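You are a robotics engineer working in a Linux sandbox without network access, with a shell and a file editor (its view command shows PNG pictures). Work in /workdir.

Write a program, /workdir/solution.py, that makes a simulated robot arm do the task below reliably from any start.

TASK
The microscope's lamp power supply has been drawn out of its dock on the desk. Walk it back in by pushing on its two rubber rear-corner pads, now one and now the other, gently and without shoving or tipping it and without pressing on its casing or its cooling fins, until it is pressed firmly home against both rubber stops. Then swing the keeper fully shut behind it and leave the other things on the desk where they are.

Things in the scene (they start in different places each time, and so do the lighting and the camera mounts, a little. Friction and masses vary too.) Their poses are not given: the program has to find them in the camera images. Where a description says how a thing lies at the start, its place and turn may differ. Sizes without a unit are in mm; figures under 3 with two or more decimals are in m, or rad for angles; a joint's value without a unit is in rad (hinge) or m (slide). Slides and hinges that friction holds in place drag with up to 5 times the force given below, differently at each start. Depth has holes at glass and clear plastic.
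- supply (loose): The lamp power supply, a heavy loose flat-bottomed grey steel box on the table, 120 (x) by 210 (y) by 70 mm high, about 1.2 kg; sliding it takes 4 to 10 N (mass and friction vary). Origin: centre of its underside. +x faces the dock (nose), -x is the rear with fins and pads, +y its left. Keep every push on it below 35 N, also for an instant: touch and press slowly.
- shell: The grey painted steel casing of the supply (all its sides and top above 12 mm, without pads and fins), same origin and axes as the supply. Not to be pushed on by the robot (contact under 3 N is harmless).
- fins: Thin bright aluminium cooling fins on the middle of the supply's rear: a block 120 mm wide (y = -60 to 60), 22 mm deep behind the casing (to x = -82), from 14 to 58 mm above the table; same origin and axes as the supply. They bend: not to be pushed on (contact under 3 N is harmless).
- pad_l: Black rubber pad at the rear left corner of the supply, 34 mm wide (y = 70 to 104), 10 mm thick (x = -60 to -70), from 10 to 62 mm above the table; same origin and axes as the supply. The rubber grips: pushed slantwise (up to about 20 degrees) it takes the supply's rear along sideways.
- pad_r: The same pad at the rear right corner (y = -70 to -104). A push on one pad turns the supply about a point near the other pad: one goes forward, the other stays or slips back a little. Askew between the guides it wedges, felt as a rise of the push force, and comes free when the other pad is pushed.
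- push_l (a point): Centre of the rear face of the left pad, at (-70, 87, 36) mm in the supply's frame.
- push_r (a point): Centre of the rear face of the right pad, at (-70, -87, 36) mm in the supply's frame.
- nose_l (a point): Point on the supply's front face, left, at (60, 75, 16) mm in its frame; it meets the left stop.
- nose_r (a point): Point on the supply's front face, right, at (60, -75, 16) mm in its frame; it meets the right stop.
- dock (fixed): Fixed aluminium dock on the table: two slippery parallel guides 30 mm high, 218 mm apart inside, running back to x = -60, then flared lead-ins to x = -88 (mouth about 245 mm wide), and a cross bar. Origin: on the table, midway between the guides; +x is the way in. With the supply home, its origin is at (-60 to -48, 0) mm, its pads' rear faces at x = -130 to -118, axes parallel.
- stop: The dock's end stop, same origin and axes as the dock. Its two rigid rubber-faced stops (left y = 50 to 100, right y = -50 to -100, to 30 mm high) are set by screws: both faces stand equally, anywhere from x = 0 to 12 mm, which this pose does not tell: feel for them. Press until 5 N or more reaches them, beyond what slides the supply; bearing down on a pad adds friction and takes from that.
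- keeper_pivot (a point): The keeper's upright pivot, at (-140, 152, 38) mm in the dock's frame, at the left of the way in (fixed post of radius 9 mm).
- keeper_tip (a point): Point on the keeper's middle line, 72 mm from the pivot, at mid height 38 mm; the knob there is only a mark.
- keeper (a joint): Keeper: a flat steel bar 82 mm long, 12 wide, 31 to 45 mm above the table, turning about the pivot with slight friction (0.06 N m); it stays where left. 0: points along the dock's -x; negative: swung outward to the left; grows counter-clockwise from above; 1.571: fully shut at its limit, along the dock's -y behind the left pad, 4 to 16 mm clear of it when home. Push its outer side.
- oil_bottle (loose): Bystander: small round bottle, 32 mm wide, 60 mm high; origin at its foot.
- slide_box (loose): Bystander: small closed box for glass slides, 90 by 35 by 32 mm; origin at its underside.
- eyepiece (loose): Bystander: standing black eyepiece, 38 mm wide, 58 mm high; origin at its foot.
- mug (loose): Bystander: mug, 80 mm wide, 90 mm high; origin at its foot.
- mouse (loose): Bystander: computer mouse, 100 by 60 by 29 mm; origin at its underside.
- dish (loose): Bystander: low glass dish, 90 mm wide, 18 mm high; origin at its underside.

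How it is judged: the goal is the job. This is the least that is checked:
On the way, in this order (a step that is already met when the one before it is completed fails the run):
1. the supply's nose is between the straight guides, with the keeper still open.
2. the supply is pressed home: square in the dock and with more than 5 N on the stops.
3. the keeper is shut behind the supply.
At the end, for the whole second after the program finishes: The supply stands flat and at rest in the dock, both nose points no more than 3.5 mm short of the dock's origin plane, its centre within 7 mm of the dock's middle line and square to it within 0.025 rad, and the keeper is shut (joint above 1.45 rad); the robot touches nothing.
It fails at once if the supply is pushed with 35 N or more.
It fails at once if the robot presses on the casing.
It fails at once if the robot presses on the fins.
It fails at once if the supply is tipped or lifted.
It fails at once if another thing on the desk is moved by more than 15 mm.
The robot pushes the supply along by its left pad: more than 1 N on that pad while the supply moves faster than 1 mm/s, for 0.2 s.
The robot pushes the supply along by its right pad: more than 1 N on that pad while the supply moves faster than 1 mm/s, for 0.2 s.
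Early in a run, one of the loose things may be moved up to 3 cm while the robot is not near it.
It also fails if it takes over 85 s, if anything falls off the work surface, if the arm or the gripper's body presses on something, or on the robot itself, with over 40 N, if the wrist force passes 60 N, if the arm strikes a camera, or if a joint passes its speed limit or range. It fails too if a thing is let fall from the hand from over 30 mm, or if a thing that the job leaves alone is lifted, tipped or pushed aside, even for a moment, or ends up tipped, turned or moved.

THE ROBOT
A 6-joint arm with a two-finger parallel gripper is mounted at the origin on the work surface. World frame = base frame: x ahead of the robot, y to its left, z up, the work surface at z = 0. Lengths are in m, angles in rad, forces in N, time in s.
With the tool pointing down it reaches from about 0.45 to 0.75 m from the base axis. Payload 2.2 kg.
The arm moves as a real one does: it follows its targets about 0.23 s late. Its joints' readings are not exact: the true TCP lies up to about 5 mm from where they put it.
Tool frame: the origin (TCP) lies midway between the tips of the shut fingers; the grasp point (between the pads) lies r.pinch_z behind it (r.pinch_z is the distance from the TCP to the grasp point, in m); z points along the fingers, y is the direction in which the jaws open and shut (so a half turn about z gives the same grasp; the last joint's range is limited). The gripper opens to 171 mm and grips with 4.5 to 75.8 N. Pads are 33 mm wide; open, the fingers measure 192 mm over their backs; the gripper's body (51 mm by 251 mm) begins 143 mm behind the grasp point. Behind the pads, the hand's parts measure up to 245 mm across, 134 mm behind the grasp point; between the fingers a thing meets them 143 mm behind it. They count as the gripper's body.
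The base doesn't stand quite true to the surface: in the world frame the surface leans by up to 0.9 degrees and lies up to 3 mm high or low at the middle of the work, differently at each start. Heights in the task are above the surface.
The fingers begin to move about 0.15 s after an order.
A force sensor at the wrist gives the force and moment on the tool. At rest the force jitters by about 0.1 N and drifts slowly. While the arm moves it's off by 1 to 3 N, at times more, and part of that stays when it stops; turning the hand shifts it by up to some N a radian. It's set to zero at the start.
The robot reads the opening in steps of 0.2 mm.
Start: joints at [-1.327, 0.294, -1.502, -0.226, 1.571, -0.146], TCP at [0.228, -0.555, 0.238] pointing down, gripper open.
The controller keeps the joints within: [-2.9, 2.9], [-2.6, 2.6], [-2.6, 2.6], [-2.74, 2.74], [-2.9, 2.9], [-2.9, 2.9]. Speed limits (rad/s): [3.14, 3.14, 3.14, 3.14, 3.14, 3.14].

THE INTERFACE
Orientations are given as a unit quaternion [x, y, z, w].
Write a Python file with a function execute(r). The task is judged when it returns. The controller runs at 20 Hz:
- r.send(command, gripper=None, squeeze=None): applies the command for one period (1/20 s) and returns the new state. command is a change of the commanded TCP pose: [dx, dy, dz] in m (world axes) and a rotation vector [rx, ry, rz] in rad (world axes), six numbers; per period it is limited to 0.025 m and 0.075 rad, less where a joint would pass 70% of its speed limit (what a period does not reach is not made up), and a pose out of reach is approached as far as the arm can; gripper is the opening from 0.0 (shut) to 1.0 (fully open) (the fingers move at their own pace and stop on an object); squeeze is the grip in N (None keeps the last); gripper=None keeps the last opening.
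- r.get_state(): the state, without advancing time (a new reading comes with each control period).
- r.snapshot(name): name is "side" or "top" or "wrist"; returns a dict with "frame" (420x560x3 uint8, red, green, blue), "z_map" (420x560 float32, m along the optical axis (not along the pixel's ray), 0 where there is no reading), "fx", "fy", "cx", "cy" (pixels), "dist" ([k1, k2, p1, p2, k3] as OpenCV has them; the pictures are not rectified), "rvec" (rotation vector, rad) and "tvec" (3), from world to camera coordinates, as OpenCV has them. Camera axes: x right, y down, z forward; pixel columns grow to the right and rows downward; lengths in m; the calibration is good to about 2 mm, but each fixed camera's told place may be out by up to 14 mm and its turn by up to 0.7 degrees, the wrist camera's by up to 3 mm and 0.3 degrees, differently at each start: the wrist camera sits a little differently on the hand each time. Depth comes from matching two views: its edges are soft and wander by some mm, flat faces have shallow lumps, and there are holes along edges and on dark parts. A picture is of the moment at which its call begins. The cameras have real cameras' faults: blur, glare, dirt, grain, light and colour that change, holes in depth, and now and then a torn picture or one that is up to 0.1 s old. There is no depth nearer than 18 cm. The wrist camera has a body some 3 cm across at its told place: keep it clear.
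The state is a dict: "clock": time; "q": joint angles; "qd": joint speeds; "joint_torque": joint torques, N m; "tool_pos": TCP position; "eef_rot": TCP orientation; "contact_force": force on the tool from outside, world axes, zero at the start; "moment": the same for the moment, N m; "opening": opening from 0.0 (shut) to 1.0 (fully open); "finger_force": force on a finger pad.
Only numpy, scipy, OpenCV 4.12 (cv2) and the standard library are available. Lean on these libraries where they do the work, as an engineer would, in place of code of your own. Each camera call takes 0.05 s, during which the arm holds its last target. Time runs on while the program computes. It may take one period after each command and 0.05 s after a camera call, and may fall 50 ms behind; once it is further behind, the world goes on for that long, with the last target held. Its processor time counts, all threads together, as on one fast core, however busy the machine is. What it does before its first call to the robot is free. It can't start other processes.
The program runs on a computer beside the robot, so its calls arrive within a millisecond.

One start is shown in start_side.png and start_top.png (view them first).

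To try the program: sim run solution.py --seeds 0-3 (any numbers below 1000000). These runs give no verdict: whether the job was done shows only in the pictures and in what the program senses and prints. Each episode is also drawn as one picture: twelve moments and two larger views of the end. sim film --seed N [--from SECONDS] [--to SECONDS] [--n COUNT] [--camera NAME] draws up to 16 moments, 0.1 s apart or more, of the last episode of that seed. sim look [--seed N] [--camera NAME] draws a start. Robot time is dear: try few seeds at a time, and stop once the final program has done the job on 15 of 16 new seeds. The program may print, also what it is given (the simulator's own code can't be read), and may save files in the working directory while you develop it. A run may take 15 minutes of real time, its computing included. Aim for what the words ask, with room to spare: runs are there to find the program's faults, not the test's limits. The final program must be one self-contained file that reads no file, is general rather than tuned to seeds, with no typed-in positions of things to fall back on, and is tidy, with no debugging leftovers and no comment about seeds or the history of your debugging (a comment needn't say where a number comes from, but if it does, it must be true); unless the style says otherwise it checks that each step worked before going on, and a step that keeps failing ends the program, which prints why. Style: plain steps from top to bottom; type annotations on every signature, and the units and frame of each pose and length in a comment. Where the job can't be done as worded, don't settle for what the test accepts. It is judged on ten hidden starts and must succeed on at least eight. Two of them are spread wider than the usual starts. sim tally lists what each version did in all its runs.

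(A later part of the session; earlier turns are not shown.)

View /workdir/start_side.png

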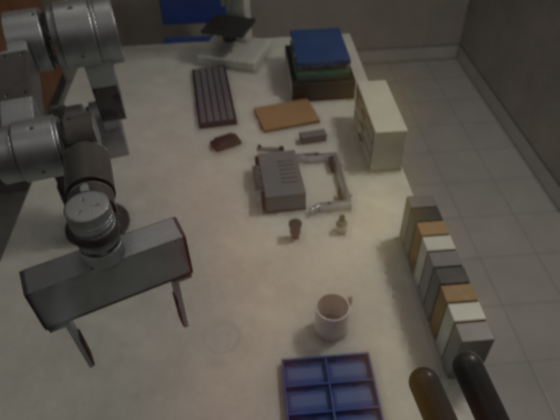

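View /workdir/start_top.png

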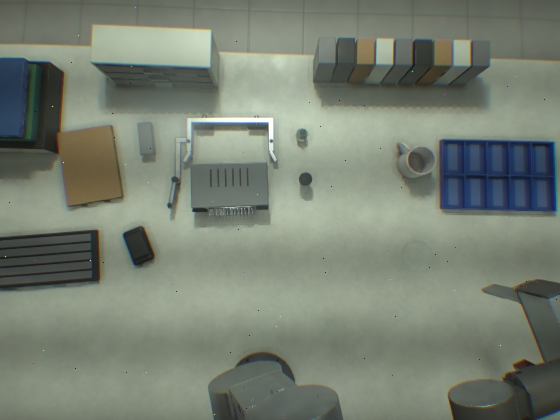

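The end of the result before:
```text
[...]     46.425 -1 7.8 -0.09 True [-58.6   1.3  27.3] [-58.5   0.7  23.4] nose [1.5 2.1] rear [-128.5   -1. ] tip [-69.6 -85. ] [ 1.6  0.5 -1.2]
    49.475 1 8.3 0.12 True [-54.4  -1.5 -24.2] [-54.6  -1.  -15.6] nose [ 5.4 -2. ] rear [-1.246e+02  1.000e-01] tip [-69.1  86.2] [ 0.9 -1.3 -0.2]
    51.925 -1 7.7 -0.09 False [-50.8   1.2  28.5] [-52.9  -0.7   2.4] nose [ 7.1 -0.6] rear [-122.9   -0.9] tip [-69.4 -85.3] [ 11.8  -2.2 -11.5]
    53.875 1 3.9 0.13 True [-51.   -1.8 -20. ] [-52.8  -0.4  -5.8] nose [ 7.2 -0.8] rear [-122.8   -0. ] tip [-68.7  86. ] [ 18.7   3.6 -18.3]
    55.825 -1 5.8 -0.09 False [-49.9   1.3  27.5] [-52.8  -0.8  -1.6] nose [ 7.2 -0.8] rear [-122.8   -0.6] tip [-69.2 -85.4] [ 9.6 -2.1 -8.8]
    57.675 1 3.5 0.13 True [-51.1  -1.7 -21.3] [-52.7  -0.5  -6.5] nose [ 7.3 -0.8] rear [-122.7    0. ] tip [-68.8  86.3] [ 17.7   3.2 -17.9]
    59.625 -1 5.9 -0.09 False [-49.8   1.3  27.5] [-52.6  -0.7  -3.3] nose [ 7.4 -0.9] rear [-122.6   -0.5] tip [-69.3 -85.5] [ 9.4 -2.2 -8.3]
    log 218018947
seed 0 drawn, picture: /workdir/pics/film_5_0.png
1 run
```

```bash
cd /workdir; cat > dev/plot.py <<'E'
import sys,pickle,numpy as np,cv2
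from scipy.spatial.transform import Rotation as Rot
np.set_printoptions(precision=2,suppress=True,linewidth=200)
log,shots=pickle.load(open(f'data/run_{sys.argv[1]}.pkl','rb'))
t0,t1=float(sys.argv[2]),float(sys.argv[3])
for st,c,p,z,o,q in log:
    if t0<=st['clock']<=t1:
        R=Rot.from_quat(q).inv(); e=(R*Rot.from_quat(st['eef_rot'])).as_euler('ZYX')
        print('%.2f'%st['clock'],'cmd',R.apply(p-o)*1e3,'pos',R.apply(st['tool_pos']-o)*1e3,'F',R.apply(z-st['contact_force']),'M',R.apply(st['moment']),'yaw,lean',e[:2]*1e3,'q3 %.2f'%st['q'][2],'op %.1f'%(st['opening']*171))
E
python3 dev/plot.py 218018947 7.4 11.6; echo;  python3 dev/plot.py 218018947 49.4 56
```

View /workdir/pics/film_5_0.png

```text
7.42 cmd [-250.3     2.65   27.  ] pos [-250.3     3.04   27.72] F [ 0.29 -0.2   0.12] M [-0.14  0.29  0.05] yaw,lean [ 59.22 -24.18] q3 -2.52 op 162.0
7.47 cmd [-250.3     2.65   27.  ] pos [-250.      3.03   27.69] F [-0.06 -0.19  0.03] M [-0.14  0.28  0.06] yaw,lean [ 59.28 -25.14] q3 -2.52 op 162.0
7.53 cmd [-250.3     2.65   27.  ] pos [-249.82    3.04   27.68] F [-0.1  -0.14 -0.03] M [-0.14  0.28  0.05] yaw,lean [ 59.31 -25.75] q3 -2.52 op 162.0
7.58 cmd [-250.3     2.65   27.  ] pos [-249.78    3.04   27.63] F [-0.09 -0.2  -0.07] M [-0.13  0.29  0.06] yaw,lean [ 59.33 -25.97] q3 -2.52 op 162.0
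7.62 cmd [-250.3     2.65   27.  ] pos [-249.8     3.04   27.55] F [ 0.1  -0.14  0.25] M [-0.13  0.31  0.05] yaw,lean [ 59.33 -26.01] q3 -2.52 op 162.0
7.67 cmd [-250.3     2.65   27.  ] pos [-249.84    3.04   27.46] F [ 0.08 -0.08 -0.16] M [-0.13  0.3   0.06] yaw,lean [ 59.32 -25.94] q3 -2.52 op 162.0
7.78 cmd [-249.85    2.65   27.  ] pos [-249.94    3.02   27.3 ] F [-0.09 -0.03 -0.11] M [-0.14  0.3   0.04] yaw,lean [ 59.33 -25.69] q3 -2.52 op 162.0
7.83 cmd [-248.75    2.68   27.  ] pos [-249.98    3.03   27.23] F [-0.1  -0.06  0.01] M [-0.13  0.3   0.06] yaw,lean [ 59.27 -25.56] q3 -2.52 op 162.0
7.88 cmd [-247.31    2.71   27.  ] pos [-250.03    3.02   27.14] F [-0.17 -0.33 -0.08] M [-0.14  0.28  0.06] yaw,lean [ 58.7  -25.35] q3 -2.52 op 162.0
7.92 cmd [-245.87    2.74   27.  ] pos [-250.14    3.05   26.91] F [ 0.42 -0.4  -0.5 ] M [-0.13  0.32  0.05] yaw,lean [ 57.32 -24.8 ] q3 -2.52 op 162.0
7.97 cmd [-244.76    2.76   27.  ] pos [-249.71    3.11   26.8 ] F [0.75 0.13 0.27] M [-0.12  0.34  0.05] yaw,lean [ 54.97 -24.62] q3 -2.52 op 162.0
8.03 cmd [-244.32    2.77   27.  ] pos [-248.59    3.09   26.9 ] F [0.06 0.1  0.28] M [-0.14  0.29  0.06] yaw,lean [ 51.75 -24.98] q3 -2.51 op 162.0
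8.07 cmd [-244.02    2.79   27.  ] pos [-247.34    3.08   26.98] F [-0.13 -0.72  0.02] M [-0.13  0.28  0.06] yaw,lean [ 48.25 -25.23] q3 -2.51 op 162.0
8.12 cmd [-243.72    2.82   27.  ] pos [-246.22    3.07   27.03] F [ 0.19 -0.06 -0.34] M [-0.13  0.28  0.05] yaw,lean [ 44.96 -25.42] q3 -2.51 op 162.0
8.18 cmd [-243.42    2.84   27.  ] pos [-245.39    3.08   27.03] F [ 0.12 -0.42 -0.23] M [-0.14  0.28  0.04] yaw,lean [ 41.73 -25.41] q3 -2.50 op 162.0
8.22 cmd [-243.13    2.87   27.  ] pos [-244.85    3.11   26.97] F [ 0.   -0.12 -0.46] M [-0.13  0.28  0.05] yaw,lean [ 38.47 -25.18] q3 -2.50 op 162.0
8.28 cmd [-242.83    2.89   27.  ] pos [-244.43    3.15   26.92] F [-0.26 -0.22  0.1 ] M [-0.12  0.3   0.06] yaw,lean [ 35.19 -24.99] q3 -2.50 op 162.0
8.32 cmd [-242.53    2.92   27.  ] pos [-244.03    3.18   26.91] F [-0.13  0.64 -0.33] M [-0.13  0.29  0.05] yaw,lean [ 31.88 -24.92] q3 -2.50 op 162.0
8.38 cmd [-242.23    2.94   27.  ] pos [-243.65    3.2    26.92] F [-0.09  0.21  0.23] M [-0.11  0.29  0.04] yaw,lean [ 28.53 -24.93] q3 -2.50 op 162.0
8.43 cmd [-241.94    2.97   27.  ] pos [-243.49    3.34   26.82] F [ 1.4   0.   -1.39] M [0.   0.65 0.17] yaw,lean [ 25.93 -24.54] q3 -2.50 op 162.0
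8.47 cmd [-241.64    3.     27.  ] pos [-243.24    3.57   26.77] F [ 1.65 -0.57 -1.49] M [0.13 0.68 0.19] yaw,lean [ 22.59 -24.36] q3 -2.49 op 162.0
8.53 cmd [-241.34    3.02   27.  ] pos [-242.95    3.72   26.75] F [ 1.86 -1.28 -0.98] M [0.18 0.74 0.22] yaw,lean [ 19.26 -24.3 ] q3 -2.49 op 162.0
8.57 cmd [-241.04    3.05   27.  ] pos [-242.62    3.8    26.75] F [ 1.37 -0.98 -0.53] M [0.22 0.72 0.21] yaw,lean [ 15.8  -24.31] q3 -2.49 op 162.0
8.62 cmd [-240.75    3.07   27.  ] pos [-242.29    3.83   26.75] F [ 1.24 -0.7  -0.4 ] M [0.24 0.7  0.22] yaw,lean [ 12.32 -24.32] q3 -2.49 op 162.0
8.68 cmd [-240.45    3.1    27.  ] pos [-241.95    3.8    26.77] F [ 1.38 -1.11 -0.24] M [0.24 0.72 0.22] yaw,lean [  8.84 -24.38] q3 -2.49 op 162.0
8.72 cmd [-240.15    3.12   27.  ] pos [-241.6     3.74   26.79] F [ 0.92 -1.54 -0.74] M [0.24 0.71 0.22] yaw,lean [  5.33 -24.44] q3 -2.49 op 162.0
8.78 cmd [-239.85    3.15   27.  ] pos [-241.26    3.67   26.82] F [ 0.39 -1.46 -0.3 ] M [0.22 0.69 0.22] yaw,lean [  1.84 -24.51] q3 -2.49 op 162.0
8.82 cmd [-239.56    3.17   27.  ] pos [-240.93    3.62   26.84] F [ 1.37 -1.52  0.13] M [0.22 0.71 0.21] yaw,lean [ -1.64 -24.58] q3 -2.49 op 162.0
8.88 cmd [-239.26    3.2    27.  ] pos [-240.61    3.58   26.86] F [ 1.37 -1.21  0.18] M [0.22 0.7  0.21] yaw,lean [ -5.11 -24.61] q3 -2.48 op 162.0
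8.93 cmd [-238.96    3.22   27.  ] pos [-240.29    3.55   26.87] F [ 1.55 -1.27 -0.65] M [0.2  0.71 0.2 ] yaw,lean [ -8.55 -24.65] q3 -2.48 op 162.0
8.97 cmd [-238.66    3.25   27.  ] pos [-239.97    3.53   26.88] F [ 1.2  -0.85 -0.52] M [0.19 0.71 0.2 ] yaw,lean [-12.01 -24.69] q3 -2.48 op 162.0
9.03 cmd [-238.37    3.27   27.  ] pos [-239.66    3.53   26.89] F [ 1.21 -1.27 -0.58] M [0.19 0.69 0.19] yaw,lean [-15.42 -24.71] q3 -2.48 op 162.0
9.07 cmd [-238.07    3.3    27.  ] pos [-239.35    3.54   26.9 ] F [ 1.28 -1.17 -0.37] M [0.17 0.7  0.2 ] yaw,lean [-18.85 -24.73] q3 -2.48 op 162.0
9.12 cmd [-237.77    3.32   27.  ] pos [-239.04    3.55   26.9 ] F [ 1.15 -1.47 -0.51] M [0.17 0.68 0.22] yaw,lean [-22.26 -24.75] q3 -2.48 op 162.0
9.18 cmd [-237.47    3.35   27.  ] pos [-238.74    3.56   26.91] F [ 1.21 -1.3  -0.13] M [0.16 0.69 0.2 ] yaw,lean [-25.68 -24.77] q3 -2.48 op 162.0
9.22 cmd [-237.18    3.37   27.  ] pos [-238.43    3.58   26.92] F [ 1.27 -1.17  0.43] M [0.15 0.68 0.2 ] yaw,lean [-29.07 -24.79] q3 -2.48 op 162.0
9.28 cmd [-236.88    3.4    27.  ] pos [-238.13    3.6    26.92] F [ 1.07 -1.64 -0.31] M [0.14 0.68 0.2 ] yaw,lean [-32.46 -24.81] q3 -2.48 op 162.0
9.32 cmd [-236.58    3.42   27.  ] pos [-237.83    3.63   26.92] F [ 0.93 -1.65  0.04] M [0.15 0.69 0.19] yaw,lean [-35.86 -24.81] q3 -2.47 op 162.0
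9.38 cmd [-236.28    3.45   27.  ] pos [-237.53    3.66   26.92] F [ 0.9  -1.62 -0.05] M [0.14 0.68 0.19] yaw,lean [-39.25 -24.82] q3 -2.47 op 162.0
9.43 cmd [-235.99    3.47   27.  ] pos [-237.23    3.68   26.93] F [ 0.97 -1.7  -0.29] M [0.14 0.69 0.18] yaw,lean [-42.65 -24.83] q3 -2.47 op 162.0
9.47 cmd [-235.69    3.5    27.  ] pos [-236.92    3.71   26.93] F [ 0.84 -1.5  -0.05] M [0.13 0.67 0.2 ] yaw,lean [-46.03 -24.85] q3 -2.47 op 162.0
9.53 cmd [-235.39    3.52   27.  ] pos [-236.62    3.73   26.93] F [ 0.85 -1.68  0.47] M [0.12 0.68 0.21] yaw,lean [-49.44 -24.85] q3 -2.47 op 162.0
9.57 cmd [-235.09    3.55   27.  ] pos [-236.33    3.76   26.93] F [ 0.66 -1.56  0.46] M [0.13 0.67 0.2 ] yaw,lean [-52.82 -24.85] q3 -2.47 op 162.0
9.62 cmd [-234.8     3.57   27.  ] pos [-236.02    3.8    26.94] F [ 0.37 -1.77 -0.15] M [0.13 0.67 0.18] yaw,lean [-56.2  -24.87] q3 -2.47 op 162.0
9.68 cmd [-234.8     3.57   27.  ] pos [-235.72    3.82   26.94] F [ 0.75 -1.21 -0.01] M [0.12 0.66 0.18] yaw,lean [-59.61 -24.88] q3 -2.47 op 162.0
9.72 cmd [-234.8     3.57   27.  ] pos [-235.42    3.84   26.94] F [ 1.08 -1.6   0.76] M [0.12 0.65 0.19] yaw,lean [-62.86 -24.9 ] q3 -2.47 op 162.0
9.78 cmd [-234.8     3.57   27.  ] pos [-235.16    3.85   26.96] F [ 0.82 -1.6   0.32] M [0.11 0.63 0.18] yaw,lean [-65.43 -24.95] q3 -2.47 op 162.0
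9.82 cmd [-234.8     3.57   27.  ] pos [-235.      3.86   26.95] F [ 0.47 -1.55  0.61] M [0.11 0.65 0.19] yaw,lean [-67.27 -24.94] q3 -2.46 op 162.0
9.88 cmd [-234.8     3.57   27.  ] pos [-234.89    3.88   26.95] F [ 0.88 -1.76  0.41] M [0.11 0.65 0.19] yaw,lean [-68.55 -24.93] q3 -2.46 op 162.0
9.93 cmd [-234.8     3.57   27.  ] pos [-234.83    3.89   26.95] F [ 0.48 -1.69  0.58] M [0.11 0.66 0.18] yaw,lean [-69.4  -24.92] q3 -2.46 op 162.0
9.97 cmd [-234.8     3.57   27.  ] pos [-234.8     3.9    26.95] F [ 1.04 -1.63  0.38] M [0.11 0.66 0.19] yaw,lean [-69.98 -24.91] q3 -2.46 op 162.0
10.07 cmd [-234.76    3.54   27.  ] pos [-234.76    3.9    26.96] F [ 1.06 -1.54  0.21] M [0.11 0.66 0.19] yaw,lean [-70.59 -24.91] q3 -2.46 op 162.0
10.12 cmd [-234.68    3.44   27.  ] pos [-234.74    3.9    26.96] F [ 0.78 -1.78  0.64] M [0.1  0.66 0.2 ] yaw,lean [-70.64 -24.92] q3 -2.46 op 162.0
10.18 cmd [-234.58    3.32   27.  ] pos [-234.69    3.87   26.98] F [ 0.48 -1.74  0.48] M [0.06 0.54 0.12] yaw,lean [-69.87 -25.01] q3 -2.46 op 162.0
10.22 cmd [-234.47    3.19   27.  ] pos [-234.34    3.6    27.22] F [ 0.56 -1.11 -0.19] M [-0.1   0.36  0.08] yaw,lean [-65.01 -25.8 ] q3 -2.46 op 162.0
10.28 cmd [-234.39    3.1    27.  ] pos [-233.96    3.58   27.45] F [-0.21 -0.24 -0.39] M [-0.1   0.26  0.05] yaw,lean [-56.16 -26.55] q3 -2.46 op 162.0
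10.32 cmd [-234.36    3.06   27.  ] pos [-233.94    3.56   27.45] F [-0.56 -0.79 -0.13] M [-0.08  0.29  0.04] yaw,lean [-44.21 -26.52] q3 -2.46 op 162.0
10.38 cmd [-234.07    2.89   27.  ] pos [-233.94    3.44   27.41] F [-0.41 -0.23 -0.04] M [-0.1   0.3   0.05] yaw,lean [-31.65 -26.38] q3 -2.46 op 162.0
10.43 cmd [-233.78    2.73   27.  ] pos [-233.99    3.47   27.31] F [-0.57 -0.57 -0.22] M [-0.1   0.28  0.06] yaw,lean [-20.24 -26.06] q3 -2.46 op 162.0
10.47 cmd [-233.49    2.56   27.  ] pos [-234.05    3.42   27.18] F [-0.43 -0.37 -0.23] M [-0.1   0.3   0.06] yaw,lean [-10.81 -25.64] q3 -2.46 op 162.0
10.53 cmd [-233.2     2.39   27.  ] pos [-233.94    3.32   27.14] F [-0.18 -0.31 -0.22] M [-0.11  0.31  0.06] yaw,lean [ -3.14 -25.48] q3 -2.46 op 162.0
10.57 cmd [-232.92    2.23   27.  ] pos [-233.75    3.19   27.11] F [ 0.04 -0.13 -0.36] M [-0.13  0.28  0.06] yaw,lean [  3.16 -25.42] q3 -2.46 op 162.0
10.62 cmd [-232.63    2.06   27.  ] pos [-233.53    3.05   27.09] F [-0.38 -0.13 -0.26] M [-0.11  0.28  0.07] yaw,lean [  8.48 -25.36] q3 -2.46 op 162.0
10.68 cmd [-232.34    1.89   27.  ] pos [-233.48    2.82   26.98] F [ 1.08 -0.27 -1.79] M [-0.2   0.62 -0.05] yaw,lean [ 12.53 -24.91] q3 -2.46 op 162.0
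10.72 cmd [-232.05    1.73   27.  ] pos [-233.29    2.51   26.92] F [ 1.16  0.28 -1.33] M [-0.27  0.67 -0.07] yaw,lean [ 16.69 -24.69] q3 -2.46 op 162.0
10.78 cmd [-231.77    1.56   27.  ] pos [-233.03    2.24   26.91] F [ 1.63  0.39 -1.41] M [-0.32  0.68 -0.08] yaw,lean [ 20.56 -24.63] q3 -2.46 op 162.0
10.82 cmd [-231.48    1.39   27.  ] pos [-232.75    2.02   26.9 ] F [ 1.49  0.93 -1.1 ] M [-0.37  0.71 -0.1 ] yaw,lean [ 24.22 -24.61] q3 -2.46 op 162.0
10.88 cmd [-231.19    1.23   27.  ] pos [-232.44    1.84   26.91] F [ 1.55  0.68 -1.28] M [-0.42  0.71 -0.09] yaw,lean [ 27.82 -24.64] q3 -2.46 op 162.0
10.93 cmd [-230.9     1.06   27.  ] pos [-232.14    1.7    26.92] F [ 1.4   0.85 -0.92] M [-0.44  0.72 -0.11] yaw,lean [ 31.33 -24.67] q3 -2.46 op 162.0
10.97 cmd [-230.61    0.9    27.  ] pos [-231.83    1.58   26.93] F [ 1.42  1.05 -1.26] M [-0.46  0.7  -0.1 ] yaw,lean [ 34.83 -24.72] q3 -2.45 op 162.0
11.03 cmd [-230.33    0.73   27.  ] pos [-231.52    1.47   26.94] F [ 1.48  0.86 -1.43] M [-0.47  0.71 -0.1 ] yaw,lean [ 38.28 -24.79] q3 -2.45 op 162.0
11.07 cmd [-230.04    0.56   27.  ] pos [-231.22    1.36   26.95] F [ 1.68  0.67 -0.76] M [-0.46  0.7  -0.1 ] yaw,lean [ 41.72 -24.84] q3 -2.45 op 162.0
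11.12 cmd [-229.75    0.4    27.  ] pos [-230.91    1.25   26.96] F [ 1.76  1.03 -1.14] M [-0.47  0.73 -0.11] yaw,lean [ 45.12 -24.89] q3 -2.45 op 162.0
11.18 cmd [-229.46    0.23   27.  ] pos [-230.61    1.14   26.97] F [ 2.19  0.83 -0.84] M [-0.47  0.71 -0.09] yaw,lean [ 48.53 -24.92] q3 -2.45 op 162.0
11.22 cmd [-229.46    0.23   27.  ] pos [-230.31    1.02   26.98] F [ 1.53  0.65 -1.29] M [-0.47  0.71 -0.1 ] yaw,lean [ 51.92 -24.96] q3 -2.45 op 162.0
11.28 cmd [-229.46    0.23   27.  ] pos [-230.02    0.89   26.99] F [ 2.05  0.81 -1.32] M [-0.46  0.7  -0.09] yaw,lean [ 55.16 -25.01] q3 -2.45 op 162.0
11.32 cmd [-229.46    0.23   27.  ] pos [-229.76    0.79   27.  ] F [ 1.99  0.95 -1.14] M [-0.47  0.69 -0.09] yaw,lean [ 57.67 -25.06] q3 -2.45 op 162.0
11.38 cmd [-229.46    0.23   27.  ] pos [-229.6     0.71   26.99] F [ 1.67  1.2  -0.98] M [-0.45  0.67 -0.08] yaw,lean [ 59.5  -25.06] q3 -2.45 op 162.0
11.43 cmd [-229.46    0.23   27.  ] pos [-229.5     0.66   27.  ] F [ 1.47  1.04 -0.99] M [-0.45  0.7  -0.1 ] yaw,lean [ 60.79 -25.07] q3 -2.45 op 162.0
11.47 cmd [-229.46    0.23   27.  ] pos [-229.45    0.63   26.99] F [ 1.61  0.82 -0.84] M [-0.45  0.7  -0.1 ] yaw,lean [ 61.65 -25.05] q3 -2.45 op 162.0
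11.53 cmd [-229.46    0.23   27.  ] pos [-229.41    0.61   26.99] F [ 1.72  0.95 -1.16] M [-0.47  0.71 -0.1 ] yaw,lean [ 62.24 -25.04] q3 -2.45 op 162.0

49.42 cmd [-142.35    0.63   27.  ] pos [-142.27    0.93   26.98] F [ 1.08 -1.33 -0.49] M [0.1  0.66 0.2 ] yaw,lean [-52.11 -25.01] q3 -2.12 op 162.0
49.48 cmd [-142.35    0.63   27.  ] pos [-142.27    0.93   26.97] F [ 0.89 -1.34 -0.22] M [0.09 0.67 0.19] yaw,lean [-52.31 -24.99] q3 -2.12 op 162.0
49.58 cmd [-142.41    0.61   27.  ] pos [-142.25    0.94   26.98] F [ 1.05 -1.39 -0.18] M [0.08 0.68 0.19] yaw,lean [-52.51 -25.  ] q3 -2.12 op 162.0
49.62 cmd [-142.54    0.56   27.  ] pos [-142.25    0.94   26.98] F [ 0.78 -1.45 -0.12] M [0.1  0.67 0.19] yaw,lean [-52.52 -24.99] q3 -2.12 op 162.0
49.67 cmd [-142.7     0.49   27.  ] pos [-142.23    0.93   26.99] F [ 0.21 -1.33 -0.1 ] M [0.08 0.55 0.14] yaw,lean [-52.03 -25.05] q3 -2.12 op 162.0
49.73 cmd [-142.87    0.42   27.  ] pos [-142.02    0.7    27.15] F [-0.44 -0.39 -0.62] M [-0.1   0.3   0.05] yaw,lean [-48.39 -25.56] q3 -2.12 op 162.0
49.77 cmd [-143.      0.37   27.  ] pos [-141.84    0.6    27.3 ] F [-0.62 -0.58 -0.2 ] M [-0.13  0.26  0.05] yaw,lean [-41.46 -25.99] q3 -2.12 op 162.0
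49.83 cmd [-143.05    0.35   27.  ] pos [-142.04    0.74   27.14] F [-0.16 -0.76 -0.32] M [-0.07  0.3   0.05] yaw,lean [-31.9  -25.52] q3 -2.12 op 162.0
49.88 cmd [-142.95    0.32   27.  ] pos [-142.06    0.68   27.11] F [-0.14 -0.57 -0.04] M [-0.11  0.27  0.06] yaw,lean [-21.89 -25.44] q3 -2.12 op 162.0
49.92 cmd [-142.85    0.28   27.  ] pos [-142.1     0.72   27.13] F [-0.65 -1.26 -0.56] M [-0.12  0.27  0.05] yaw,lean [-12.96 -25.49] q3 -2.12 op 162.0
49.98 cmd [-142.76    0.24   27.  ] pos [-142.51    0.79   26.8 ] F [-0.33 -0.12 -0.04] M [-0.09  0.27  0.05] yaw,lean [ -5.87 -24.62] q3 -2.12 op 162.0
50.02 cmd [-142.66    0.21   27.  ] pos [-142.86    0.76   26.55] F [-0.26 -0.95 -0.02] M [-0.1   0.3   0.06] yaw,lean [ -0.56 -23.95] q3 -2.12 op 162.0
50.08 cmd [-142.56    0.17   27.  ] pos [-142.88    0.72   26.55] F [-0.52 -0.45  0.17] M [-0.11  0.29  0.05] yaw,lean [  3.46 -23.97] q3 -2.12 op 162.0
50.12 cmd [-142.46    0.13   27.  ] pos [-142.76    0.67   26.67] F [-0.12 -0.57 -0.09] M [-0.11  0.28  0.05] yaw,lean [  6.52 -24.31] q3 -2.12 op 162.0
50.17 cmd [-142.36    0.1    27.  ] pos [-142.68    0.62   26.75] F [-0.36 -0.44 -0.12] M [-0.12  0.29  0.06] yaw,lean [  8.9  -24.52] q3 -2.12 op 162.0
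50.23 cmd [-142.27    0.06   27.  ] pos [-142.7     0.58   26.74] F [-0.11 -0.31 -0.14] M [-0.12  0.29  0.06] yaw,lean [ 10.85 -24.48] q3 -2.12 op 162.0
50.27 cmd [-142.17    0.02   27.  ] pos [-142.7     0.54   26.73] F [-0.26 -0.4   0.18] M [-0.12  0.28  0.06] yaw,lean [ 12.5  -24.44] q3 -2.12 op 162.0
50.33 cmd [-142.07   -0.01   27.  ] pos [-142.67    0.5    26.75] F [-0.03 -0.37 -0.17] M [-0.11  0.28  0.06] yaw,lean [ 13.97 -24.51] q3 -2.12 op 162.0
50.38 cmd [-141.97   -0.05   27.  ] pos [-142.66    0.47   26.75] F [-0.37 -0.35 -0.22] M [-0.11  0.29  0.05] yaw,lean [ 15.32 -24.52] q3 -2.12 op 162.0
< truncated lines 102-113 >
...29.03 -25.51] q3 -2.12 op 162.0
51.02 cmd [-140.69   -0.53   27.  ] pos [-140.83   -0.28   27.2 ] F [ 1.26  0.57 -0.19] M [-0.33  0.69 -0.09] yaw,lean [ 30.19 -25.51] q3 -2.12 op 162.0
51.08 cmd [-140.59   -0.56   27.  ] pos [-140.72   -0.32   27.19] F [ 1.2   0.42 -0.58] M [-0.36  0.68 -0.09] yaw,lean [ 31.33 -25.5 ] q3 -2.12 op 162.0
51.12 cmd [-140.5   -0.6   27. ] pos [-140.69   -0.36   27.15] F [ 2.41  0.51 -1.44] M [-0.39  0.99 -0.18] yaw,lean [ 32.03 -25.34] q3 -2.12 op 162.0
51.17 cmd [-140.4    -0.64   27.  ] pos [-140.71   -0.4    27.1 ] F [ 4.1  -0.1  -2.78] M [-0.43  1.36 -0.29] yaw,lean [ 32.72 -25.12] q3 -2.12 op 162.0
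51.23 cmd [-140.3    -0.67   27.  ] pos [-140.71   -0.43   27.07] F [ 5.32 -0.47 -4.7 ] M [-0.46  1.78 -0.42] yaw,lean [ 33.42 -24.92] q3 -2.12 op 162.0
51.27 cmd [-140.2    -0.71   27.  ] pos [-140.73   -0.47   27.03] F [ 7.24 -0.75 -6.59] M [-0.49  2.19 -0.55] yaw,lean [ 34.08 -24.71] q3 -2.12 op 162.0
51.33 cmd [-140.1    -0.75   27.  ] pos [-140.73   -0.49   27.01] F [ 8.77 -1.17 -8.06] M [-0.51  2.55 -0.66] yaw,lean [ 34.57 -24.53] q3 -2.12 op 162.0
51.38 cmd [-140.     -0.78   27.  ] pos [-140.75   -0.52   26.99] F [ 9.75 -1.68 -9.4 ] M [-0.54  2.93 -0.78] yaw,lean [ 35.13 -24.33] q3 -2.12 op 162.0
51.42 cmd [-139.91   -0.82   27.  ] pos [-140.77   -0.55   26.97] F [ 11.66  -1.96 -10.66] M [-0.56  3.29 -0.9 ] yaw,lean [ 35.66 -24.15] q3 -2.12 op 162.0
51.48 cmd [-139.81   -0.86   27.  ] pos [-140.78   -0.57   26.95] F [ 12.76  -2.36 -12.05] M [-0.59  3.68 -1.02] yaw,lean [ 36.21 -23.96] q3 -2.12 op 162.0
51.52 cmd [-139.71   -0.89   27.  ] pos [-140.8    -0.61   26.93] F [ 14.49  -2.65 -13.87] M [-0.6   4.06 -1.14] yaw,lean [ 36.72 -23.76] q3 -2.12 op 162.0
51.58 cmd [-140.8    -0.61   26.93] pos [-140.82   -0.63   26.9 ] F [ 15.68  -3.3  -15.15] M [-0.65  4.44 -1.26] yaw,lean [ 37.24 -23.56] q3 -2.12 op 162.0
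51.62 cmd [-140.8    -0.61   26.93] pos [-140.83   -0.64   26.89] F [ 16.62  -3.05 -16.01] M [-0.65  4.64 -1.32] yaw,lean [ 37.54 -23.44] q3 -2.12 op 162.0
51.67 cmd [-140.8    -0.61   26.93] pos [-140.82   -0.64   26.9 ] F [ 16.51  -3.1  -15.72] M [-0.63  4.57 -1.31] yaw,lean [ 37.5  -23.47] q3 -2.12 op 162.0
51.73 cmd [-140.8    -0.61   26.93] pos [-140.76   -0.62   26.92] F [ 15.39  -2.85 -14.69] M [-0.63  4.25 -1.2 ] yaw,lean [ 36.57 -23.59] q3 -2.12 op 162.0
51.77 cmd [-140.8    -0.61   26.93] pos [-140.72   -0.6    26.93] F [ 13.9   -2.38 -13.29] M [-0.59  3.94 -1.1 ] yaw,lean [ 35.9  -23.69] q3 -2.12 op 162.0
51.83 cmd [-140.8    -0.61   26.93] pos [-140.7    -0.59   26.94] F [ 12.76  -2.56 -12.87] M [-0.58  3.62 -1.01] yaw,lean [ 35.57 -23.78] q3 -2.12 op 162.0
51.88 cmd [-140.8    -0.61   26.93] pos [-140.69   -0.58   26.95] F [ 12.24  -2.29 -12.25] M [-0.58  3.42 -0.94] yaw,lean [ 35.26 -23.91] q3 -2.12 op 162.0
51.92 cmd [-140.8    -0.61   26.93] pos [-140.68   -0.58   26.95] F [ 11.78  -2.23 -11.5 ] M [-0.58  3.31 -0.91] yaw,lean [ 35.03 -24.02] q3 -2.12 op 162.0
52.02 cmd [-140.85   -0.63   26.93] pos [-140.67   -0.57   26.95] F [ 11.09  -2.1  -11.24] M [-0.56  3.16 -0.85] yaw,lean [ 34.79 -24.12] q3 -2.12 op 162.0
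52.08 cmd [-140.97   -0.7    26.94] pos [-140.66   -0.56   26.96] F [ 10.88  -2.01 -11.  ] M [-0.55  3.07 -0.83] yaw,lean [ 34.61 -24.17] q3 -2.12 op 162.0
52.12 cmd [-141.12   -0.78   26.96] pos [-140.6    -0.54   26.98] F [ 9.58 -1.83 -9.85] M [-0.54  2.74 -0.72] yaw,lean [ 33.73 -24.33] q3 -2.12 op 162.0
52.17 cmd [-141.28   -0.87   26.98] pos [-140.48   -0.49   27.01] F [ 6.1  -0.96 -6.29] M [-0.44  1.93 -0.45] yaw,lean [ 31.45 -24.62] q3 -2.12 op 162.0
52.23 cmd [-141.4    -0.93   26.99] pos [-140.28   -0.36   27.04] F [ 1.71 -0.61 -1.27] M [-0.33  0.7  -0.08] yaw,lean [ 27.27 -25.07] q3 -2.12 op 162.0
52.27 cmd [-141.45   -0.96   27.  ] pos [-140.04    0.03   27.18] F [-0.05 -0.46 -0.07] M [-0.09  0.27  0.07] yaw,lean [ 19.67 -25.83] q3 -2.12 op 162.0
52.33 cmd [-141.35   -0.92   27.  ] pos [-140.13    0.12   27.19] F [ 0.14 -0.24 -0.23] M [-0.08  0.28  0.05] yaw,lean [  9.97 -26.01] q3 -2.12 op 162.0
52.38 cmd [-141.25   -0.88   27.  ] pos [-140.57    0.     26.86] F [-0.48  0.15  0.11] M [-0.13  0.29  0.05] yaw,lean [  1.17 -25.21] q3 -2.12 op 162.0
52.42 cmd [-141.15   -0.84   27.  ] pos [-141.06   -0.01   26.56] F [-0.01 -0.03 -0.35] M [-0.11  0.3   0.05] yaw,lean [ -5.65 -24.32] q3 -2.12 op 162.0
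52.48 cmd [-141.06   -0.8    27.  ] pos [-141.19   -0.11   26.55] F [-0.13 -0.22 -0.47] M [-0.1   0.31  0.04] yaw,lean [-10.97 -24.21] q3 -2.12 op 162.0
52.52 cmd [-140.96   -0.77   27.  ] pos [-141.08   -0.32   26.7 ] F [-0.36  0.19 -0.28] M [-0.12  0.29  0.05] yaw,lean [-15.17 -24.57] q3 -2.12 op 162.0
52.58 cmd [-140.86   -0.73   27.  ] pos [-140.99   -0.34   26.83] F [-0.27 -0.43 -0.29] M [-0.1   0.28  0.05] yaw,lean [-18.26 -24.84] q3 -2.12 op 162.0
52.62 cmd [-140.76   -0.69   27.  ] pos [-141.02   -0.4    26.82] F [-0.52 -0.54 -0.3 ] M [-0.12  0.27  0.04] yaw,lean [-20.8  -24.79] q3 -2.12 op 162.0
52.67 cmd [-140.66   -0.65   27.  ] pos [-141.04   -0.5    26.8 ] F [-0.75 -0.42  0.27] M [-0.11  0.28  0.06] yaw,lean [-22.94 -24.73] q3 -2.12 op 162.0
52.73 cmd [-140.57   -0.61   27.  ] pos [-141.02   -0.51   26.82] F [-0.35 -0.77  0.1 ] M [-0.11  0.28  0.06] yaw,lean [-24.69 -24.78] q3 -2.12 op 162.0
52.77 cmd [-140.47   -0.57   27.  ] pos [-141.02   -0.55   26.82] F [-0.67 -0.82  0.07] M [-0.1   0.27  0.05] yaw,lean [-26.32 -24.79] q3 -2.12 op 162.0
52.83 cmd [-140.37   -0.54   27.  ] pos [-141.     -0.6    26.83] F [-0.48 -0.49  0.01] M [-0.11  0.28  0.05] yaw,lean [-27.8  -24.77] q3 -2.12 op 162.0
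52.88 cmd [-140.27   -0.5    27.  ] pos [-140.73   -0.57   27.01] F [-0.4  -1.03 -0.14] M [-0.1   0.28  0.05] yaw,lean [-29.08 -25.28] q3 -2.12 op 162.0
52.92 cmd [-140.17   -0.46   27.  ] pos [-140.41   -0.53   27.24] F [-0.06 -0.35 -0.03] M [-0.14  0.51  0.15] yaw,lean [-29.8  -25.78] q3 -2.12 op 162.0
52.98 cmd [-140.08   -0.42   27.  ] pos [-140.47   -0.46   27.16] F [ 0.98 -0.08 -0.69] M [-0.13  0.59  0.14] yaw,lean [-30.86 -25.37] q3 -2.12 op 162.0
53.02 cmd [-139.98   -0.38   27.  ] pos [-140.38   -0.37   27.23] F [ 0.65 -0.43 -0.08] M [-0.14  0.59  0.15] yaw,lean [-31.94 -25.34] q3 -2.12 op 162.0
53.08 cmd [-139.88   -0.35   27.  ] pos [-140.3    -0.26   27.23] F [ 1.02 -0.54 -0.16] M [-0.13  0.62  0.15] yaw,lean [-33.06 -25.26] q3 -2.12 op 162.0
53.12 cmd [-139.78   -0.31   27.  ] pos [-140.17   -0.15   27.21] F [ 0.78 -0.73  0.05] M [-0.09  0.63  0.15] yaw,lean [-34.16 -25.26] q3 -2.12 op 162.0
53.17 cmd [-139.68   -0.27   27.  ] pos [-140.03   -0.04   27.19] F [ 0.49 -0.84 -0.6 ] M [-0.07  0.63  0.16] yaw,lean [-35.27 -25.29] q3 -2.12 op 162.0
53.23 cmd [-139.59   -0.23   27.  ] pos [-139.95    0.03   27.14] F [ 1.75 -0.37 -1.52] M [-0.05  0.93  0.25] yaw,lean [-35.97 -25.17] q3 -2.11 op 162.0
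53.27 cmd [-139.49   -0.19   27.  ] pos [-139.92    0.07   27.09] F [ 3.82  0.32 -3.63] M [-0.01  1.4   0.42] yaw,lean [-36.37 -25.  ] q3 -2.11 op 162.0
53.33 cmd [-139.39   -0.15   27.  ] pos [-139.9     0.09   27.07] F [ 5.99  0.55 -5.77] M [0.03 1.94 0.57] yaw,lean [-36.88 -24.85] q3 -2.11 op 162.0
53.38 cmd [-139.29   -0.12   27.  ] pos [-139.89    0.12   27.05] F [ 7.67  0.9  -7.2 ] M [0.08 2.4  0.72] yaw,lean [-37.24 -24.71] q3 -2.11 op 162.0
53.42 cmd [-139.19   -0.08   27.  ] pos [-139.89    0.14   27.03] F [ 9.27  1.05 -9.01] M [0.09 2.81 0.85] yaw,lean [-37.59 -24.54] q3 -2.11 op 162.0
53.48 cmd [-139.1    -0.04   27.  ] pos [-139.89    0.17   27.03] F [ 11.14   1.65 -10.87] M [0.13 3.22 0.98] yaw,lean [-37.97 -24.39] q3 -2.11 op 162.0
53.52 cmd [-139.   -0.   27.] pos [-139.9     0.2    27.01] F [ 12.46   2.33 -12.4 ] M [0.15 3.62 1.11] yaw,lean [-38.37 -24.23] q3 -2.11 op 162.0
53.58 cmd [-139.   -0.   27.] pos [-139.9     0.23   27.  ] F [ 14.18   2.52 -13.9 ] M [0.19 4.02 1.23] yaw,lean [-38.74 -24.07] q3 -2.11 op 162.0
53.62 cmd [-139.   -0.   27.] pos [-139.9     0.26   27.  ] F [ 15.56   3.01 -15.54] M [0.21 4.42 1.37] yaw,lean [-39.1  -23.92] q3 -2.11 op 162.0
53.67 cmd [-139.   -0.   27.] pos [-139.9     0.3    26.99] F [ 16.66   3.13 -16.76] M [0.24 4.7  1.44] yaw,lean [-39.38 -23.8 ] q3 -2.11 op 162.0
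53.73 cmd [-139.   -0.   27.] pos [-139.91    0.35   26.98] F [ 17.37   3.29 -17.48] M [0.26 4.88 1.51] yaw,lean [-39.64 -23.7 ] q3 -2.11 op 162.0
53.77 cmd [-139.   -0.   27.] pos [-139.92    0.38   26.97] F [ 18.01   3.32 -17.75] M [0.28 5.01 1.56] yaw,lean [-39.83 -23.62] q3 -2.11 op 162.0
53.83 cmd [-139.   -0.   27.] pos [-139.93    0.39   26.98] F [ 18.23   3.8  -18.  ] M [0.3  5.1  1.57] yaw,lean [-39.96 -23.59] q3 -2.11 op 162.0
53.88 cmd [-139.   -0.   27.] pos [-139.93    0.41   26.97] F [ 18.66   3.59 -18.28] M [0.29 5.14 1.61] yaw,lean [-40.04 -23.55] q3 -2.11 op 162.0
53.98 cmd [-139.17    0.01   27.  ] pos [-139.93    0.42   26.98] F [ 18.68   3.99 -18.55] M [0.3  5.21 1.61] yaw,lean [-40.14 -23.54] q3 -2.11 op 162.0
54.02 cmd [-139.6     0.02   27.  ] pos [-139.94    0.42   26.97] F [ 18.9    3.67 -18.52] M [0.3  5.21 1.61] yaw,lean [-40.15 -23.52] q3 -2.11 op 162.0
54.08 cmd [-140.16    0.05   27.  ] pos [-139.92    0.41   26.98] F [ 17.81   3.49 -17.66] M [0.29 4.96 1.53] yaw,lean [-39.83 -23.56] q3 -2.11 op 162.0
54.12 cmd [-140.72    0.07   27.  ] pos [-139.76    0.37   27.02] F [ 13.61   3.07 -13.8 ] M [0.17 3.93 1.19] yaw,lean [-37.32 -23.84] q3 -2.11 op 162.0
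54.17 cmd [-141.14    0.08   27.  ] pos [-139.51    0.28   27.1 ] F [ 7.52  1.44 -7.46] M [-0.03  2.29  0.67] yaw,lean [-33.05 -24.31] q3 -2.11 op 162.0
54.23 cmd [-141.32    0.09   27.  ] pos [-139.2     0.17   27.22] F [ 0.08  0.04 -0.73] M [-0.24  0.46  0.09] yaw,lean [-26.72 -25.16] q3 -2.11 op 162.0
54.27 cmd [-141.22    0.06   27.  ] pos [-139.23    0.35   27.24] F [-0.95 -0.31 -0.73] M [-0.13  0.27  0.05] yaw,lean [-16.27 -25.73] q3 -2.11 op 162.0
54.33 cmd [-141.12    0.02   27.  ] pos [-139.77    0.56   26.99] F [-0.44 -0.5  -0.01] M [-0.11  0.27  0.06] yaw,lean [ -5.89 -25.3 ] q3 -2.11 op 162.0
54.38 cmd [-141.02   -0.01   27.  ] pos [-140.49    0.61   26.65] F [-0.35 -0.74  0.64] M [-0.13  0.31  0.04] yaw,lean [  1.93 -24.35] q3 -2.12 op 162.0
54.42 cmd [-140.93   -0.05   27.  ] pos [-140.82    0.67   26.59] F [-0.21 -0.73  0.08] M [-0.11  0.3   0.07] yaw,lean [  7.97 -24.16] q3 -2.12 op 162.0
54.48 cmd [-140.83   -0.08   27.  ] pos [-140.83    0.62   26.72] F [ 0.02 -0.32  0.08] M [-0.12  0.29  0.05] yaw,lean [ 12.36 -24.47] q3 -2.12 op 162.0
54.52 cmd [-140.73   -0.12   27.  ] pos [-140.74    0.53   26.86] F [-0.05 -0.42 -0.11] M [-0.12  0.28  0.06] yaw,lean [ 15.65 -24.83] q3 -2.12 op 162.0
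54.58 cmd [-140.64   -0.15   27.  ] pos [-140.67    0.46   26.94] F [-0.16 -0.16 -0.72] M [-0.12  0.28  0.06] yaw,lean [ 18.2  -25.01] q3 -2.12 op 162.0
54.62 cmd [-140.54   -0.19   27.  ] pos [-140.66    0.4    26.95] F [-0.12  0.03 -0.34] M [-0.12  0.29  0.06] yaw,lean [ 20.24 -25.03] q3 -2.12 op 162.0
54.67 cmd [-140.44   -0.22   27.  ] pos [-140.67    0.34   26.93] F [-0.06 -0.22 -0.41] M [-0.12  0.29  0.04] yaw,lean [ 21.95 -24.98] q3 -2.12 op 162.0
54.73 cmd [-140.34   -0.25   27.  ] pos [-140.65    0.29   26.94] F [ 0.05 -0.43 -0.16] M [-0.12  0.29  0.06] yaw,lean [ 23.46 -25.02] q3 -2.12 op 162.0
54.77 cmd [-140.25   -0.29   27.  ] pos [-140.65    0.25   26.94] F [-0.15 -0.21 -0.42] M [-0.09  0.35  0.04] yaw,lean [ 24.72 -25.  ] q3 -2.12 op 162.0
54.83 cmd [-140.15   -0.32   27.  ] pos [-140.7     0.21   26.9 ] F [ 0.51 -0.36 -0.96] M [-0.12  0.51  0.  ] yaw,lean [ 25.85 -24.87] q3 -2.12 op 162.0
54.88 cmd [-140.05   -0.36   27.  ] pos [-140.72    0.17   26.9 ] F [ 0.94 -0.54 -0.96] M [-0.11  0.61 -0.04] yaw,lean [ 26.89 -24.82] q3 -2.12 op 162.0
54.92 cmd [-139.96   -0.39   27.  ] pos [-140.67    0.08   26.9 ] F [ 1.12 -0.37 -0.38] M [-0.15  0.65 -0.05] yaw,lean [ 28.12 -24.82] q3 -2.12 op 162.0
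54.98 cmd [-139.86   -0.43   27.  ] pos [-140.56   -0.02   26.94] F [ 1.31 -0.14 -0.18] M [-0.14  0.64 -0.06] yaw,lean [ 29.27 -24.78] q3 -2.12 op 162.0
55.02 cmd [-139.76   -0.46   27.  ] pos [-140.5    -0.07   26.95] F [ 2.18 -0.04 -0.22] M [-0.15  0.86 -0.12] yaw,lean [ 30.14 -24.58] q3 -2.12 op 162.0
55.08 cmd [-139.66   -0.5    27.  ] pos [-140.52   -0.1    26.92] F [ 3.4  -0.3  -0.81] M [-0.16  1.21 -0.23] yaw,lean [ 30.79 -24.28] q3 -2.12 op 162.0
55.12 cmd [-139.57   -0.53   27.  ] pos [-140.52   -0.13   26.86] F [ 5.09 -0.86 -2.76] M [-0.17  1.69 -0.37] yaw,lean [ 31.4  -24.02] q3 -2.12 op 162.0
55.17 cmd [-139.47   -0.57   27.  ] pos [-140.52   -0.16   26.81] F [ 7.39 -1.25 -4.72] M [-0.2   2.28 -0.55] yaw,lean [ 31.94 -23.8 ] q3 -2.12 op 162.0
55.23 cmd [-139.37   -0.6    27.  ] pos [-140.51   -0.19   26.78] F [ 9.17 -1.94 -6.52] M [-0.24  2.72 -0.71] yaw,lean [ 32.28 -23.62] q3 -2.12 op 162.0
55.27 cmd [-139.27   -0.64   27.  ] pos [-140.52   -0.22   26.75] F [10.59 -2.21 -8.3 ] M [-0.28  3.12 -0.81] yaw,lean [ 32.8  -23.43] q3 -2.12 op 162.0
55.33 cmd [-139.18   -0.67   27.  ] pos [-140.54   -0.25   26.73] F [11.91 -2.4  -9.7 ] M [-0.29  3.48 -0.94] yaw,lean [ 33.33 -23.23] q3 -2.12 op 162.0
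55.38 cmd [-139.08   -0.7    27.  ] pos [-140.56   -0.27   26.71] F [ 13.57  -2.76 -11.02] M [-0.31  3.85 -1.06] yaw,lean [ 33.86 -23.03] q3 -2.11 op 162.0
55.42 cmd [-138.98   -0.74   27.  ] pos [-140.58   -0.31   26.69] F [ 15.06  -3.09 -12.65] M [-0.36  4.19 -1.16] yaw,lean [ 34.38 -22.84] q3 -2.11 op 162.0
55.48 cmd [-140.58   -0.31   26.69] pos [-140.6    -0.36   26.66] F [ 16.24  -3.75 -14.04] M [-0.4   4.58 -1.27] yaw,lean [ 34.89 -22.62] q3 -2.11 op 162.0
55.52 cmd [-140.58   -0.31   26.69] pos [-140.61   -0.39   26.65] F [ 17.18  -3.72 -14.53] M [-0.43  4.74 -1.34] yaw,lean [ 35.18 -22.53] q3 -2.11 op 162.0
55.58 cmd [-140.58   -0.31   26.69] pos [-140.6    -0.39   26.65] F [ 16.38  -3.25 -13.98] M [-0.43  4.65 -1.29] yaw,lean [ 35.09 -22.54] q3 -2.11 op 162.0
55.62 cmd [-140.58   -0.31   26.69] pos [-140.55   -0.37   26.68] F [ 14.44  -2.83 -12.81] M [-0.4   4.11 -1.13] yaw,lean [ 34.28 -22.77] q3 -2.11 op 162.0
55.67 cmd [-140.58   -0.31   26.69] pos [-140.55   -0.36   26.68] F [ 12.68  -2.54 -11.64] M [-0.38  3.65 -0.99] yaw,lean [ 33.9  -23.13] q3 -2.11 op 162.0
55.73 cmd [-140.58   -0.31   26.69] pos [-140.54   -0.34   26.69] F [ 11.17  -2.24 -10.27] M [-0.37  3.29 -0.89] yaw,lean [ 33.5  -23.48] q3 -2.12 op 162.0
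55.77 cmd [-140.58   -0.31   26.69] pos [-140.53   -0.33   26.7 ] F [10.63 -2.32 -9.5 ] M [-0.37  3.04 -0.82] yaw,lean [ 33.23 -23.73] q3 -2.12 op 162.0
55.83 cmd [-140.58   -0.31   26.69] pos [-140.52   -0.33   26.7 ] F [ 9.61 -2.06 -8.83] M [-0.37  2.88 -0.76] yaw,lean [ 33.03 -23.89] q3 -2.12 op 162.0
55.92 cmd [-140.63   -0.33   26.71] pos [-140.51   -0.32   26.71] F [ 9.27 -1.93 -8.4 ] M [-0.35  2.72 -0.71] yaw,lean [ 32.77 -24.05] q3 -2.12 op 162.0
55.98 cmd [-140.77   -0.39   26.77] pos [-140.5    -0.31   26.72] F [ 8.87 -1.98 -8.1 ] M [-0.35  2.63 -0.67] yaw,lean [ 32.57 -24.12] q3 -2.12 op 162.0
```

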